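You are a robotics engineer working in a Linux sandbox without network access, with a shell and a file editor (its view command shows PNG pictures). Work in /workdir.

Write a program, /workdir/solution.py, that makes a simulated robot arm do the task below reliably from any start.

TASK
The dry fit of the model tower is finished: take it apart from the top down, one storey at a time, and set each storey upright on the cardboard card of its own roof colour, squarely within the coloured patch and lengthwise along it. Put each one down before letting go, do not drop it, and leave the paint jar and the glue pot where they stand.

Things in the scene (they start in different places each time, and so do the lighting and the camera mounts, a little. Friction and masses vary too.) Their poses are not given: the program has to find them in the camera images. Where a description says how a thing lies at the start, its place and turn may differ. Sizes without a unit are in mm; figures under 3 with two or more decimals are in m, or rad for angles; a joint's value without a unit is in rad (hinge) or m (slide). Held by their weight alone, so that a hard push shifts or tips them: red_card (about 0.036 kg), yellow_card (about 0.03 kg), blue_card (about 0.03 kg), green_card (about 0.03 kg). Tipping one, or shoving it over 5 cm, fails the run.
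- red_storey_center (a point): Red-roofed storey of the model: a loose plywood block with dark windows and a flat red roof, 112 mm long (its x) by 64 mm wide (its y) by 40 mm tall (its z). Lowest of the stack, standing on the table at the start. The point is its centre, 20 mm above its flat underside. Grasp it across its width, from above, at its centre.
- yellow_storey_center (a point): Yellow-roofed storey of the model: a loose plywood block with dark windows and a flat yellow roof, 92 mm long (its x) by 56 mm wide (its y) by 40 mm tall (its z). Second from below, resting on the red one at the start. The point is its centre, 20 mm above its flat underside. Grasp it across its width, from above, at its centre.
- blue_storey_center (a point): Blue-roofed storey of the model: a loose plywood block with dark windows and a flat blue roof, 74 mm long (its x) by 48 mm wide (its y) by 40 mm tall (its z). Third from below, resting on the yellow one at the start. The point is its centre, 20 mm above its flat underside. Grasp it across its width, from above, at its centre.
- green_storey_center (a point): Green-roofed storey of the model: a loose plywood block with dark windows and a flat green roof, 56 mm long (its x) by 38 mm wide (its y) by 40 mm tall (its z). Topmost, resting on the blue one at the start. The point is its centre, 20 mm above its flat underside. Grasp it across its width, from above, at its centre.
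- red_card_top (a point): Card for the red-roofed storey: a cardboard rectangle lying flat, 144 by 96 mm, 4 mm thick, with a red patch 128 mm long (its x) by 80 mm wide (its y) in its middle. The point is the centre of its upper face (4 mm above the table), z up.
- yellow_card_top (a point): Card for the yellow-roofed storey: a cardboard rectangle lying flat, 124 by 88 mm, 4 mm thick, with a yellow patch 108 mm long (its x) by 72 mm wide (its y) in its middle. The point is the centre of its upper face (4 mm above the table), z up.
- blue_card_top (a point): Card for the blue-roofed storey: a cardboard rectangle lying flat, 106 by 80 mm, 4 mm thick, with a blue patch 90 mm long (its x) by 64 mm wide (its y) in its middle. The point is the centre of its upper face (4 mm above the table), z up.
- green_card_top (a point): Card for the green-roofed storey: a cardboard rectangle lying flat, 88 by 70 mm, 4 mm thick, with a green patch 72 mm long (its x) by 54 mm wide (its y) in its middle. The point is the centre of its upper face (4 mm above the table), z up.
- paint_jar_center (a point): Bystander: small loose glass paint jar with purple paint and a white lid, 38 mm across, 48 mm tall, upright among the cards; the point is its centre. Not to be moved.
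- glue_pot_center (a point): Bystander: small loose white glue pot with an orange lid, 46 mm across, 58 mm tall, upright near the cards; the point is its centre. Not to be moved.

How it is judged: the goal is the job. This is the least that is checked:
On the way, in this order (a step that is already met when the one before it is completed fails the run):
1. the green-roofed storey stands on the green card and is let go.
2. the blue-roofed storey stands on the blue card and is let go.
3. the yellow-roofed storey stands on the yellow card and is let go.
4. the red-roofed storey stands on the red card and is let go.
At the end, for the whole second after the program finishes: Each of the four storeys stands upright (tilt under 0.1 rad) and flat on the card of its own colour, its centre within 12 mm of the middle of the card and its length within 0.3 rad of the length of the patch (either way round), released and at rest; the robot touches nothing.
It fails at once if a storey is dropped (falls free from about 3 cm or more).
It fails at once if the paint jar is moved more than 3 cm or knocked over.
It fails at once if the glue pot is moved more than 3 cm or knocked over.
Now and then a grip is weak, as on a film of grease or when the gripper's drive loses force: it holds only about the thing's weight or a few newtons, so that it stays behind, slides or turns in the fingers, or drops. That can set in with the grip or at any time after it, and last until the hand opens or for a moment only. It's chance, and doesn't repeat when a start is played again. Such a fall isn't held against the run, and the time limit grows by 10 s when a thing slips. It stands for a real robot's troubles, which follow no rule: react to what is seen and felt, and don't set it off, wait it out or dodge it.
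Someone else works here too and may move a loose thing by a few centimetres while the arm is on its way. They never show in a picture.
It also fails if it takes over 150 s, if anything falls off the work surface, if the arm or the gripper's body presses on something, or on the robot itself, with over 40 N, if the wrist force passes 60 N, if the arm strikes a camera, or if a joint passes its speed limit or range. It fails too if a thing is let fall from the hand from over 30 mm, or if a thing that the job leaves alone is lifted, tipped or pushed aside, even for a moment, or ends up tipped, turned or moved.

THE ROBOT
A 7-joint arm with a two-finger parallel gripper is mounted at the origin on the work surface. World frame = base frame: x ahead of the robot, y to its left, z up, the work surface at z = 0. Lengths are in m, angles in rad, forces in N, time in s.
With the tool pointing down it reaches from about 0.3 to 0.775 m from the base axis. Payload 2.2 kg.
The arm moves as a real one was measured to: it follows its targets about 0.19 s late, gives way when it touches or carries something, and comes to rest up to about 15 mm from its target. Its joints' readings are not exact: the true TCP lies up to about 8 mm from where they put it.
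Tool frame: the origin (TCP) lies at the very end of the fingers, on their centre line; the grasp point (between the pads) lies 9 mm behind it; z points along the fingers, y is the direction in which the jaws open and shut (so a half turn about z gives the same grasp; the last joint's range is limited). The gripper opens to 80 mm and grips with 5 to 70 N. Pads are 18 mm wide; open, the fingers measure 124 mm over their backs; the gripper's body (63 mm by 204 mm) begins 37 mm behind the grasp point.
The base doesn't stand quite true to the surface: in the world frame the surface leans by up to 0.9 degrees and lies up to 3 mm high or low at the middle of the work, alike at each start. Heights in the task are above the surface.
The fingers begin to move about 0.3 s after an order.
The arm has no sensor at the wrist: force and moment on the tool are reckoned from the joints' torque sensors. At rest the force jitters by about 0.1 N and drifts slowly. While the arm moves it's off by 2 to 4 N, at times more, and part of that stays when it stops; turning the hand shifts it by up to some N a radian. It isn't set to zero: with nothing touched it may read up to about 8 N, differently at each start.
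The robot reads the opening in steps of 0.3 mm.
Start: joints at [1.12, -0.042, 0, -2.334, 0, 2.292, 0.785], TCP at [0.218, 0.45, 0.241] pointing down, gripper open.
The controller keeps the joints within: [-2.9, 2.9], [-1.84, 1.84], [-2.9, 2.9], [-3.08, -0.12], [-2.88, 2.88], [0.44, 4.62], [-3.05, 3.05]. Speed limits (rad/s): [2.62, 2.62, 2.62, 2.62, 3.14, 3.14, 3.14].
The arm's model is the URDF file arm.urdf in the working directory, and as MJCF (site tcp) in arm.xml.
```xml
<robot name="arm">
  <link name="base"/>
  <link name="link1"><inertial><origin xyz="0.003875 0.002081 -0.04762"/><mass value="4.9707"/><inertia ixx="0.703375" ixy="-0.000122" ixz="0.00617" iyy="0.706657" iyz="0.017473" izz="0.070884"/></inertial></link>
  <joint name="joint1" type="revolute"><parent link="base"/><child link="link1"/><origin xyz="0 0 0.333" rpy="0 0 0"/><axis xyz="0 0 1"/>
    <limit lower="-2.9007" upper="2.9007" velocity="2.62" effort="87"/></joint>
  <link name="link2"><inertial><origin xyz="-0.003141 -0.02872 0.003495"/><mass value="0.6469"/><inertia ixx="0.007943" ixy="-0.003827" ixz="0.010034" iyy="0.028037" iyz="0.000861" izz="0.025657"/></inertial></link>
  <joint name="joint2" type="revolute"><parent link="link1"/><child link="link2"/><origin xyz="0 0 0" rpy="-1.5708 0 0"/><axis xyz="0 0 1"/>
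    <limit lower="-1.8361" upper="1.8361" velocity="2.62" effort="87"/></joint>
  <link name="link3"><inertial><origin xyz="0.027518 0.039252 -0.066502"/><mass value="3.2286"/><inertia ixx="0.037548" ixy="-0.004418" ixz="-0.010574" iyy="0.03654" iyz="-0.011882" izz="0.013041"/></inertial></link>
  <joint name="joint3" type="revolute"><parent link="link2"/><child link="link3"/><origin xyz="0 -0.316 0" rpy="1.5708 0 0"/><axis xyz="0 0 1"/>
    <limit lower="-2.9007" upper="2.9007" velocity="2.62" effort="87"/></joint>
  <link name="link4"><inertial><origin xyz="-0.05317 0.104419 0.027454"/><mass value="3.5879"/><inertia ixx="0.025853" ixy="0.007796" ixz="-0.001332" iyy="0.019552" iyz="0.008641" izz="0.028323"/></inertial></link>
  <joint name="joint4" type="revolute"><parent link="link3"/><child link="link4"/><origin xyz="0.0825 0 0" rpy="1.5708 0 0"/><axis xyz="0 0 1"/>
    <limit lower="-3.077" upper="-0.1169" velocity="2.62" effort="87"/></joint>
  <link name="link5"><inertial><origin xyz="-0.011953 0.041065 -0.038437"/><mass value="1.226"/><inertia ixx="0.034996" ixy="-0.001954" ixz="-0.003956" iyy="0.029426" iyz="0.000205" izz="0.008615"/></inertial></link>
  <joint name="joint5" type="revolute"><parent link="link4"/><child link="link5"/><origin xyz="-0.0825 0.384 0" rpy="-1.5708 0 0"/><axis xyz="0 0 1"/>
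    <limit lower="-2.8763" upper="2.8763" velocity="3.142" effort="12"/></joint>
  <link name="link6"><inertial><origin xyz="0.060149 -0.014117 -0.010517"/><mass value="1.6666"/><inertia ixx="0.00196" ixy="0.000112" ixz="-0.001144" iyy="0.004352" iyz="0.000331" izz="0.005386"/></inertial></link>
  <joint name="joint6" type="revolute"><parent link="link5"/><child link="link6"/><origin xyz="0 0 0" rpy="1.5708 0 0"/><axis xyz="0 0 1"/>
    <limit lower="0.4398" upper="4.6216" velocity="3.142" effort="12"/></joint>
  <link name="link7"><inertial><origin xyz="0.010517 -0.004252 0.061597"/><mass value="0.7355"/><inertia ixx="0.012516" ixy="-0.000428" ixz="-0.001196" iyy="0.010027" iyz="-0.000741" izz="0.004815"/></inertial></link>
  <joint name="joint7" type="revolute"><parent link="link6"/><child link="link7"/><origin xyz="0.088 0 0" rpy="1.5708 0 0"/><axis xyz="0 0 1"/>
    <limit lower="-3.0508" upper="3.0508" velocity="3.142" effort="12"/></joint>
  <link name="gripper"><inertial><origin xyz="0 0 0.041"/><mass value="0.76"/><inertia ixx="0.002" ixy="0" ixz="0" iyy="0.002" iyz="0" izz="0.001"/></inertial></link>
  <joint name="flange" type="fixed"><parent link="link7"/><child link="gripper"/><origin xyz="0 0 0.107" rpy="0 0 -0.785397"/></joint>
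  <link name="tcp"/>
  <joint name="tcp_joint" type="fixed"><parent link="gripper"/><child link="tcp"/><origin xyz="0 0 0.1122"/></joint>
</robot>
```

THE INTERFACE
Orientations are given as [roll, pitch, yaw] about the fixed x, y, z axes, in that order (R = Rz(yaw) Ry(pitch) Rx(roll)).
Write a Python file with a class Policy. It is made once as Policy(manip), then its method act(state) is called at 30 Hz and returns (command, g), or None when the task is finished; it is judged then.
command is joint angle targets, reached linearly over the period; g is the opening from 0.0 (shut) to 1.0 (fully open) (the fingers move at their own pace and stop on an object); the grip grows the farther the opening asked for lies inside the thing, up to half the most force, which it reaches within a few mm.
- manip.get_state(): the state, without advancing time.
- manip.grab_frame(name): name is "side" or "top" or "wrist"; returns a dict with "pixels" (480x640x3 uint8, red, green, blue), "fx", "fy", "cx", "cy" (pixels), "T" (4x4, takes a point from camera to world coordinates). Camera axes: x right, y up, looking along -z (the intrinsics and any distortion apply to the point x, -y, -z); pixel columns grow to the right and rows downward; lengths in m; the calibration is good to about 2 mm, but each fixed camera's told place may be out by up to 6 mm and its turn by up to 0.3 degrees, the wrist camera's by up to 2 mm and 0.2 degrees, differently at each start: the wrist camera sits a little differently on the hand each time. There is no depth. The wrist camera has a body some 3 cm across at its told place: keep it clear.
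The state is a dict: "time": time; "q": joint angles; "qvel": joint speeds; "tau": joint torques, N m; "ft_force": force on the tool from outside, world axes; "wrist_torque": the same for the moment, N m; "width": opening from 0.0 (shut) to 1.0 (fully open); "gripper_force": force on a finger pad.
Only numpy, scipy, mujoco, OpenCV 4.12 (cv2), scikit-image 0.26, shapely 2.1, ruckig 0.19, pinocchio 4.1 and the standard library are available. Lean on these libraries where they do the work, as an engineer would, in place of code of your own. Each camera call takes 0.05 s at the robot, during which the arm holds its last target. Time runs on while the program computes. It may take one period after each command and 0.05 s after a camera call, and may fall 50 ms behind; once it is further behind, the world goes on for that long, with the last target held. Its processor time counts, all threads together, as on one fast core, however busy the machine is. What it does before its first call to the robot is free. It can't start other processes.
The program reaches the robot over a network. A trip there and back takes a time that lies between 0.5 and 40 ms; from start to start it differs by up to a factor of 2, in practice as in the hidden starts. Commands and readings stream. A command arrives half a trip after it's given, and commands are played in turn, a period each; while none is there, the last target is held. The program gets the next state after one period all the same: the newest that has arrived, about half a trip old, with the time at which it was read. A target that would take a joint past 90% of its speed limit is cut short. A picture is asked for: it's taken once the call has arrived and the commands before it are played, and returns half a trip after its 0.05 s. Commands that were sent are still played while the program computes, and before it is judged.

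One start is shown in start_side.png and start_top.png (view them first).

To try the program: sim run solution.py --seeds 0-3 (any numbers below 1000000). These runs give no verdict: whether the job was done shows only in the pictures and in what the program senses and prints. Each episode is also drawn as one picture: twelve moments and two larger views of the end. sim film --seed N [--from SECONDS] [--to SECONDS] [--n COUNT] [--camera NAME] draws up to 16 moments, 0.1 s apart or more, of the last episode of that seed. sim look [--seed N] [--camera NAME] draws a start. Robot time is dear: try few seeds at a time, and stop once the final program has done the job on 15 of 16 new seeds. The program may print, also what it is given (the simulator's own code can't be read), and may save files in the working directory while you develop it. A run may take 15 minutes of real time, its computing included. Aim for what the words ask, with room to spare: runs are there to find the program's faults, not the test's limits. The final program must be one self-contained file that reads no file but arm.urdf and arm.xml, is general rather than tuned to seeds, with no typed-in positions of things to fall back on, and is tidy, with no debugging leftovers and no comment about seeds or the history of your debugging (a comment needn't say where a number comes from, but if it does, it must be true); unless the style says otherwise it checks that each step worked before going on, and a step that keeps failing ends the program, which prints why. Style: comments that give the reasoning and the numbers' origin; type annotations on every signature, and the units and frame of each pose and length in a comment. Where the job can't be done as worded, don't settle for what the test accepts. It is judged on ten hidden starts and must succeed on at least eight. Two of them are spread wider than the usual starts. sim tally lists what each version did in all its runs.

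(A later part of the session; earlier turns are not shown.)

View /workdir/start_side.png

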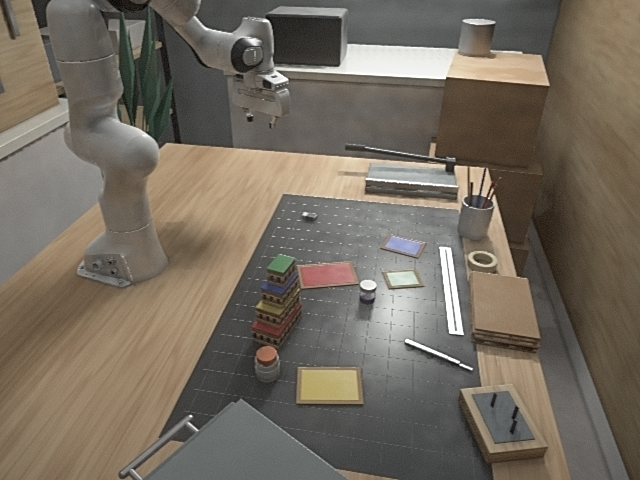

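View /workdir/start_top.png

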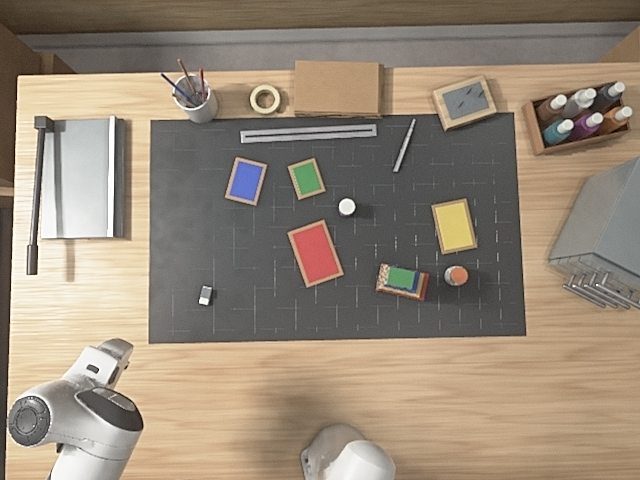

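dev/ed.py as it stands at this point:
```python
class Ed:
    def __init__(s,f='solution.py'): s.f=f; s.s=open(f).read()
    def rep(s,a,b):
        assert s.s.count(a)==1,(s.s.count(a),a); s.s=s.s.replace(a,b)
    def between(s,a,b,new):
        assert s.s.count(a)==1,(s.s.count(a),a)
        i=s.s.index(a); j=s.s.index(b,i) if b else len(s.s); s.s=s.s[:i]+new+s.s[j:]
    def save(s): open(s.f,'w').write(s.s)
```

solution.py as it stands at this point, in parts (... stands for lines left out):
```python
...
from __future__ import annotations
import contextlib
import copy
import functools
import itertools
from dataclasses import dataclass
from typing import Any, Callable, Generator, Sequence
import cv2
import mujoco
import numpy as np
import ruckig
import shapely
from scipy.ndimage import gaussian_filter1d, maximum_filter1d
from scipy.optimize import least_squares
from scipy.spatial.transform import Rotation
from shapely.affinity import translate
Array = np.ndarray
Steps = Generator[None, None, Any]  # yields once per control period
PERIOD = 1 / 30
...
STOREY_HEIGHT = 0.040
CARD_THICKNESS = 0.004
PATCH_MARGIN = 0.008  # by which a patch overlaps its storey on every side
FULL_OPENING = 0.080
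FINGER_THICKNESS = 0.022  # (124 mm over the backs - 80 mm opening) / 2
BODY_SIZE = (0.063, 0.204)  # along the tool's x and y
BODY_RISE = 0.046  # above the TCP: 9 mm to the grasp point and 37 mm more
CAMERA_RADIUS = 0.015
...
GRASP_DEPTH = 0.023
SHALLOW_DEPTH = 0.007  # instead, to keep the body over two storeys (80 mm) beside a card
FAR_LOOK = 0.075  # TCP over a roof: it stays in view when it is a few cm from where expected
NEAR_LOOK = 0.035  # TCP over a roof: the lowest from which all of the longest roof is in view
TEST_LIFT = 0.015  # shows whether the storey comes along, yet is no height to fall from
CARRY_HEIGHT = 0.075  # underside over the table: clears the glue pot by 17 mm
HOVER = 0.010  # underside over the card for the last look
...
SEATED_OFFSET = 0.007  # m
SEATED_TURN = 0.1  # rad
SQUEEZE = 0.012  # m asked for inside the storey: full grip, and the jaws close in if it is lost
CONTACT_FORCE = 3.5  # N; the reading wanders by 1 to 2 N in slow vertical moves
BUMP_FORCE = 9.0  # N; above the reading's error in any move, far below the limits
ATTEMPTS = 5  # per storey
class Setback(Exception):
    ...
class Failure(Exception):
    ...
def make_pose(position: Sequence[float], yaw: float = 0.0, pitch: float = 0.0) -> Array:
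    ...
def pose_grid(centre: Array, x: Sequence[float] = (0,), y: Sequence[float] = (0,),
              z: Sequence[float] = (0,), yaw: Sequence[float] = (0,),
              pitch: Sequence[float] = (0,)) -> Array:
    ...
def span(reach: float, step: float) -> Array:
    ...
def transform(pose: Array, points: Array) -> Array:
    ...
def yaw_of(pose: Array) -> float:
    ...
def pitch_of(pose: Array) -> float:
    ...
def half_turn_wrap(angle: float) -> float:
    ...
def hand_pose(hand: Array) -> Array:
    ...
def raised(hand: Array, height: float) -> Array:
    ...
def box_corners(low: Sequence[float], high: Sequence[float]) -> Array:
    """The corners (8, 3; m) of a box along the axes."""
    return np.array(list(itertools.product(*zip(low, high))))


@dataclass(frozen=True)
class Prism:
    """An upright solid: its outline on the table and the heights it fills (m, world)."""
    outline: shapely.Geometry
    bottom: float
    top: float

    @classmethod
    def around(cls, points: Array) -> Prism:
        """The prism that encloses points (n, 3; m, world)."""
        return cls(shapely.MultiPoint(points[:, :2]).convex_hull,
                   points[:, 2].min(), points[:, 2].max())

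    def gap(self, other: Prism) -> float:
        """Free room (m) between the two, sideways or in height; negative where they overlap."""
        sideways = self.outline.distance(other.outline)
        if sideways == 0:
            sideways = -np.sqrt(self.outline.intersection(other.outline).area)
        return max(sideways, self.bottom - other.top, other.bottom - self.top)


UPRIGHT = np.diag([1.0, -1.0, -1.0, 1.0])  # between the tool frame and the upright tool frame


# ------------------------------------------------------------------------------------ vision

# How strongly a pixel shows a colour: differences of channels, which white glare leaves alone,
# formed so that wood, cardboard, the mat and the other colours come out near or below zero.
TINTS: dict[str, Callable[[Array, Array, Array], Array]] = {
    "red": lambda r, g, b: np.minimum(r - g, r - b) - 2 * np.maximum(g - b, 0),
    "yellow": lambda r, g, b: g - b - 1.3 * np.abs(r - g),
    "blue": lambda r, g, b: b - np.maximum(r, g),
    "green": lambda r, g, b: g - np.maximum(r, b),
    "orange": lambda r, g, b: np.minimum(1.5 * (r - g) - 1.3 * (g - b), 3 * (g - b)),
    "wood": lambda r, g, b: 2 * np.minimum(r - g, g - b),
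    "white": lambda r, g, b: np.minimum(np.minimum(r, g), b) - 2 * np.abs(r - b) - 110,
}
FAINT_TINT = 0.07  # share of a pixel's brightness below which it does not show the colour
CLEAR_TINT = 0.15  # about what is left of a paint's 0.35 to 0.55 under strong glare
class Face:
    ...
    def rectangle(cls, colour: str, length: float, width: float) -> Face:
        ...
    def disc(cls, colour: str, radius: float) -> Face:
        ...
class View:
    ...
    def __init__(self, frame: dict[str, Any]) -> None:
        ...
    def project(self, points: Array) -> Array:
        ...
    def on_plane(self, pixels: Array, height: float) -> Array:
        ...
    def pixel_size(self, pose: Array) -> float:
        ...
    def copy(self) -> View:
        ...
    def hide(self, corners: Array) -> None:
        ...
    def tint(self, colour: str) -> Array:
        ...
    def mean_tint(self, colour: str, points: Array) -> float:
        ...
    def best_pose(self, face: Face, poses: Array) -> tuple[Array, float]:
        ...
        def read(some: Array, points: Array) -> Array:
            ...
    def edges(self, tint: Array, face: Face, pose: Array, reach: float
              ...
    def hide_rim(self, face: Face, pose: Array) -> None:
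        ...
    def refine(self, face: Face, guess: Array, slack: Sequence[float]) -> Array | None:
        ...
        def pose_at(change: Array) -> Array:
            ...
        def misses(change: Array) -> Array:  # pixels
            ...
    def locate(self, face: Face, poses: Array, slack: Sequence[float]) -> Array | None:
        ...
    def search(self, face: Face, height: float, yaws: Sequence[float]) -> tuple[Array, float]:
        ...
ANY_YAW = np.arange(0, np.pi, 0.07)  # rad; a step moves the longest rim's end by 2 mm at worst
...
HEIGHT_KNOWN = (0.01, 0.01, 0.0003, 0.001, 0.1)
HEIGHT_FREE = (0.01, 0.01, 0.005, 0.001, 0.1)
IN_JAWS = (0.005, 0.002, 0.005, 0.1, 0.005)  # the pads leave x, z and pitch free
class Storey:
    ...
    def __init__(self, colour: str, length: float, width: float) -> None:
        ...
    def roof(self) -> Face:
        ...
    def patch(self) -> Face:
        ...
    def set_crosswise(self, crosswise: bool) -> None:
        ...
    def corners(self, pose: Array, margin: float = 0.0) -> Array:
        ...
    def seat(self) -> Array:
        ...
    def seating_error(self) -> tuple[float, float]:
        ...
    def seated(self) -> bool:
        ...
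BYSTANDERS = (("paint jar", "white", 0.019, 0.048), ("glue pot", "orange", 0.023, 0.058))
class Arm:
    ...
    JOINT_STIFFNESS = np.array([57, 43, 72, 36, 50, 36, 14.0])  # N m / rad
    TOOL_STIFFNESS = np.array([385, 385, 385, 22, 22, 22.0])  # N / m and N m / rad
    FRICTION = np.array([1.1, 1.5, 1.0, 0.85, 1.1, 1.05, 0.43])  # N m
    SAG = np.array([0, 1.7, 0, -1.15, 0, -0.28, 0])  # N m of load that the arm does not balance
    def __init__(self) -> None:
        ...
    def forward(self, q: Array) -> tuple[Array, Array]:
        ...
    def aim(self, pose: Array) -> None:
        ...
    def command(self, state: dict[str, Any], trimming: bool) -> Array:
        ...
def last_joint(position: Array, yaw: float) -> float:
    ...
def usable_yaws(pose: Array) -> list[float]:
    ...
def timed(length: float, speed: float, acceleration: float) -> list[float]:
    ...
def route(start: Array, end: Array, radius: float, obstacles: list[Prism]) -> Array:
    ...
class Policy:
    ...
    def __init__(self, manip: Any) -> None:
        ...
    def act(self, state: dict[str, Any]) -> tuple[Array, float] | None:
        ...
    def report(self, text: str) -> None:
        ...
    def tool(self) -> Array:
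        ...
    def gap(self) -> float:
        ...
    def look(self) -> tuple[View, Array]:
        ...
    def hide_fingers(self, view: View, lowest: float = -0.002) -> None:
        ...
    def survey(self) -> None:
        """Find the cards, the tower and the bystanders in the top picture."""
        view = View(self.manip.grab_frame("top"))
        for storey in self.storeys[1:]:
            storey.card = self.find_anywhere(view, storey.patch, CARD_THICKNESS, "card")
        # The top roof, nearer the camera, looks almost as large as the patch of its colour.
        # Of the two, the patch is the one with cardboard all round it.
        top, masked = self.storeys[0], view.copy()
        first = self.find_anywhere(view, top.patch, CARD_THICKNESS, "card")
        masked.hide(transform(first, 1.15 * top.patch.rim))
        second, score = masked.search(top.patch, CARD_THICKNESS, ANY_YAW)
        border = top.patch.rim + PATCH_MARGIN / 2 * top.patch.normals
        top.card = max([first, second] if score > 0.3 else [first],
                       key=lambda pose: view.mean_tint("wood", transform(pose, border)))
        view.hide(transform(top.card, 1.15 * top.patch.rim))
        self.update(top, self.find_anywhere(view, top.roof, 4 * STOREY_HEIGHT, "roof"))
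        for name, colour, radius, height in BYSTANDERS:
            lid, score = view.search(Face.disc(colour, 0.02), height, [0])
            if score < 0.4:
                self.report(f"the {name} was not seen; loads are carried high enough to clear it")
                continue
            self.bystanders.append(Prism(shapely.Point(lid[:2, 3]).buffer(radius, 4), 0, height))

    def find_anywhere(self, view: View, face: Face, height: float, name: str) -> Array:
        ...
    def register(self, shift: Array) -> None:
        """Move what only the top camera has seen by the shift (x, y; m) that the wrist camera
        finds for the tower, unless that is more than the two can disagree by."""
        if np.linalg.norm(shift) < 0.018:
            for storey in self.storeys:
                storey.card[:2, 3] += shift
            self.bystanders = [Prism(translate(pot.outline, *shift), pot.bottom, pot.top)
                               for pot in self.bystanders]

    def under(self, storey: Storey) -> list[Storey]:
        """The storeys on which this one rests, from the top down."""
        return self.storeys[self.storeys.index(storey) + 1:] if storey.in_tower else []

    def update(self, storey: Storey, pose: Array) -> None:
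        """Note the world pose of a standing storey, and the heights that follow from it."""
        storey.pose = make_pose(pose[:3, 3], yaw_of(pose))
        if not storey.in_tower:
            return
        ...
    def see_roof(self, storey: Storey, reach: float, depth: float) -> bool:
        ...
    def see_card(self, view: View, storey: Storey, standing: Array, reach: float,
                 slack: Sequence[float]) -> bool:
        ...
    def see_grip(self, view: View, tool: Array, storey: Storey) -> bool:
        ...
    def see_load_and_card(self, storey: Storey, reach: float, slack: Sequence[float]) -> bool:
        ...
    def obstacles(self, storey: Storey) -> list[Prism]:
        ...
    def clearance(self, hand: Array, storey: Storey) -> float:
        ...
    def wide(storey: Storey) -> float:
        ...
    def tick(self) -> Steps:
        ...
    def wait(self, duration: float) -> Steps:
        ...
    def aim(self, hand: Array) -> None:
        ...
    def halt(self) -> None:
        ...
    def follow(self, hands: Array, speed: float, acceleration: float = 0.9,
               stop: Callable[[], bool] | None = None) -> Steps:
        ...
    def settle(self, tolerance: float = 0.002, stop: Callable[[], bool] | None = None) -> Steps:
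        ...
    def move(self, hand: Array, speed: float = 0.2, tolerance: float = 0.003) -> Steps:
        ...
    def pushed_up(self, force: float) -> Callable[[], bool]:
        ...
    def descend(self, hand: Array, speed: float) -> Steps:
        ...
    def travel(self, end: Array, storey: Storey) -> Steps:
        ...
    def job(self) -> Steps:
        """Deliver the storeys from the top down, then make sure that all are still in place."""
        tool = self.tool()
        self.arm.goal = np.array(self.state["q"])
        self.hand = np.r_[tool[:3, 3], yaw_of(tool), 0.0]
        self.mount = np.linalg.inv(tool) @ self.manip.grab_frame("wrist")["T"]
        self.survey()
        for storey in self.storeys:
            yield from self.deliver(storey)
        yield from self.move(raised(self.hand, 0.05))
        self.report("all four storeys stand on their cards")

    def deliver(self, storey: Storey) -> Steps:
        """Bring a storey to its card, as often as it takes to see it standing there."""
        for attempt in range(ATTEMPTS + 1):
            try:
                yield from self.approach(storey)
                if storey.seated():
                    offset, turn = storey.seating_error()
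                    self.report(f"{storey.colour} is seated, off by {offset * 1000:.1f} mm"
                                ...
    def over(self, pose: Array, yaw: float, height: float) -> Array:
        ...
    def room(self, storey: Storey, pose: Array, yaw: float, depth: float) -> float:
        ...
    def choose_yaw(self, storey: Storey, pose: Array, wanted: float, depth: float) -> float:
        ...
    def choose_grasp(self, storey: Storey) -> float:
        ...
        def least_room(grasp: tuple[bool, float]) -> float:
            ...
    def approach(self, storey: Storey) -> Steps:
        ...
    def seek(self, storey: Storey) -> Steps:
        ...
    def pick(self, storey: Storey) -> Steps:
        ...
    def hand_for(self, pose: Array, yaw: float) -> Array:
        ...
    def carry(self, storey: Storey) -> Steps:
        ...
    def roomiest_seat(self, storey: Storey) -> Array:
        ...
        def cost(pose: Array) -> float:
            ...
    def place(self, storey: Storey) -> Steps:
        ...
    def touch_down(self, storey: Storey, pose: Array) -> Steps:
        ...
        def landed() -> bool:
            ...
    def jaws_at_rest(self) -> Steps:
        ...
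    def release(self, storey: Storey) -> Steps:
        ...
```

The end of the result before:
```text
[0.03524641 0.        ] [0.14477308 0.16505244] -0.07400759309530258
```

```bash
cd /workdir; python - <<'EOF'
import sys; sys.path.insert(0,'dev')
from ed import Ed
e=Ed()
e.between('        for storey in self.storeys[1:]:\n            storey.card = self.find','        for name, colour, radius, height in BYSTANDERS','''        for storey in self.storeys:
            storey.card = self.find_anywhere(view, storey.patch, CARD_THICKNESS, "card")
        # The top roof, nearer the camera, looks almost as large as the patch of its colour.
        # If the side camera sees that colour at the tower's height there, it was the roof.
        top, height = self.storeys[0], len(self.storeys) * STOREY_HEIGHT
        pixels = view.project(transform(top.card, top.patch.inside))
        side = View(self.manip.grab_frame("side"))
        if side.mean_tint(top.colour, view.on_plane(pixels, height)) > FAINT_TINT:
            masked = view.copy()
            masked.hide(transform(top.card, 1.15 * top.patch.rim))
            top.card = self.find_anywhere(masked, top.patch, CARD_THICKNESS, "card")
        view.hide(transform(top.card, 1.15 * top.patch.rim))
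        self.update(top, self.find_anywhere(view, top.roof, height, "roof"))
''')
e.rep('''    "wood": lambda r, g, b: 2 * np.minimum(r - g, g - b),
''','')
e.save()
EOF
python - <<'EOF'
import sys,pickle,numpy as np
sys.path.insert(0,'/workdir')
from solution import *
log,fr=pickle.load(open('/workdir/dev/explore.pkl','rb'))
class M:
    def grab_frame(s,n): return fr[0] if n=='top' else fr[1]
P=Policy(M());P.state=fr[0]['state'];P.survey();v=View(fr[0]);g=P.storeys[0]
q=make_pose(v.on_plane(v.project(g.pose[None,:3,3]),.004)[0],yaw_of(g.pose))
for c in (g.card,q): print(View(fr[1]).mean_tint('green',v.on_plane(v.project(transform(c,g.patch.inside)),.16)))
EOF
cat > dev/go.sh <<'EOF'
#!/bin/bash
cd /workdir; cat solution.py dev/wrap_tail.py > dev/recorded.py; sim run dev/recorded.py --seeds $1
EOF
dev/go.sh 1; dev/go.sh 206
```

```text
0.0
0.054501570761203766
seed 1: ran (89.39 s, 0.54 s of it while the program computed)
  peaks (forces smoothed over 0.04 s; joint_speed as a share of its limit): {'wrist_N': 7.14, 'joint_speed': 0.6}
  printed:
      15.7 s  green is seated, off by 2.5 mm and 0.014 rad
      19.8 s  blue: room is tight, so it is grasped near its roof
      31.4 s  blue is seated, off by 3.4 mm and 0.002 rad
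      38.9 s  yellow: it slipped out of the jaws
      39.8 s  yellow: looking for it
      43.9 s  yellow: room is tight, so it is grasped near its roof
      47.5 s  yellow: the jaws closed to 63 mm
      48.1 s  yellow: looking for it
      52.2 s  yellow: looking for it
      56.3 s  yellow: room is tight, so it is grasped near its roof
      70.6 s  yellow is seated, off by 2.1 mm and 0.007 rad
      87.0 s  red is seated, off by 3.5 mm and 0.007 rad
      88.0 s  all four storeys stand on their cards
    rec dev/rec/2182730
seed 1 drawn, picture: /workdir/pics/film_4_1.png
1 run
seed 206: ran (65.6 s, 0.35 s of it while the program computed)
  peaks (forces smoothed over 0.04 s; joint_speed as a share of its limit): {'wrist_N': 5.87, 'joint_speed': 0.56}; upsets: ['green_card was moved 22 mm at 7.4 s']
  printed:
       3.8 s  green: room is tight, so it is grasped over its length
      18.6 s  green is seated, off by 2.1 mm and 0.008 rad
      21.9 s  blue: room is tight, so it is grasped near its roof
      31.8 s  blue is seated, off by 1.6 mm and 0.003 rad
      46.2 s  yellow is seated, off by 2.2 mm and 0.006 rad
      63.2 s  red is seated, off by 3.1 mm and 0.011 rad
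      64.2 s  all four storeys stand on their cards
    rec dev/rec/2183768
seed 206 drawn, picture: /workdir/pics/film_5_206.png
1 run
```

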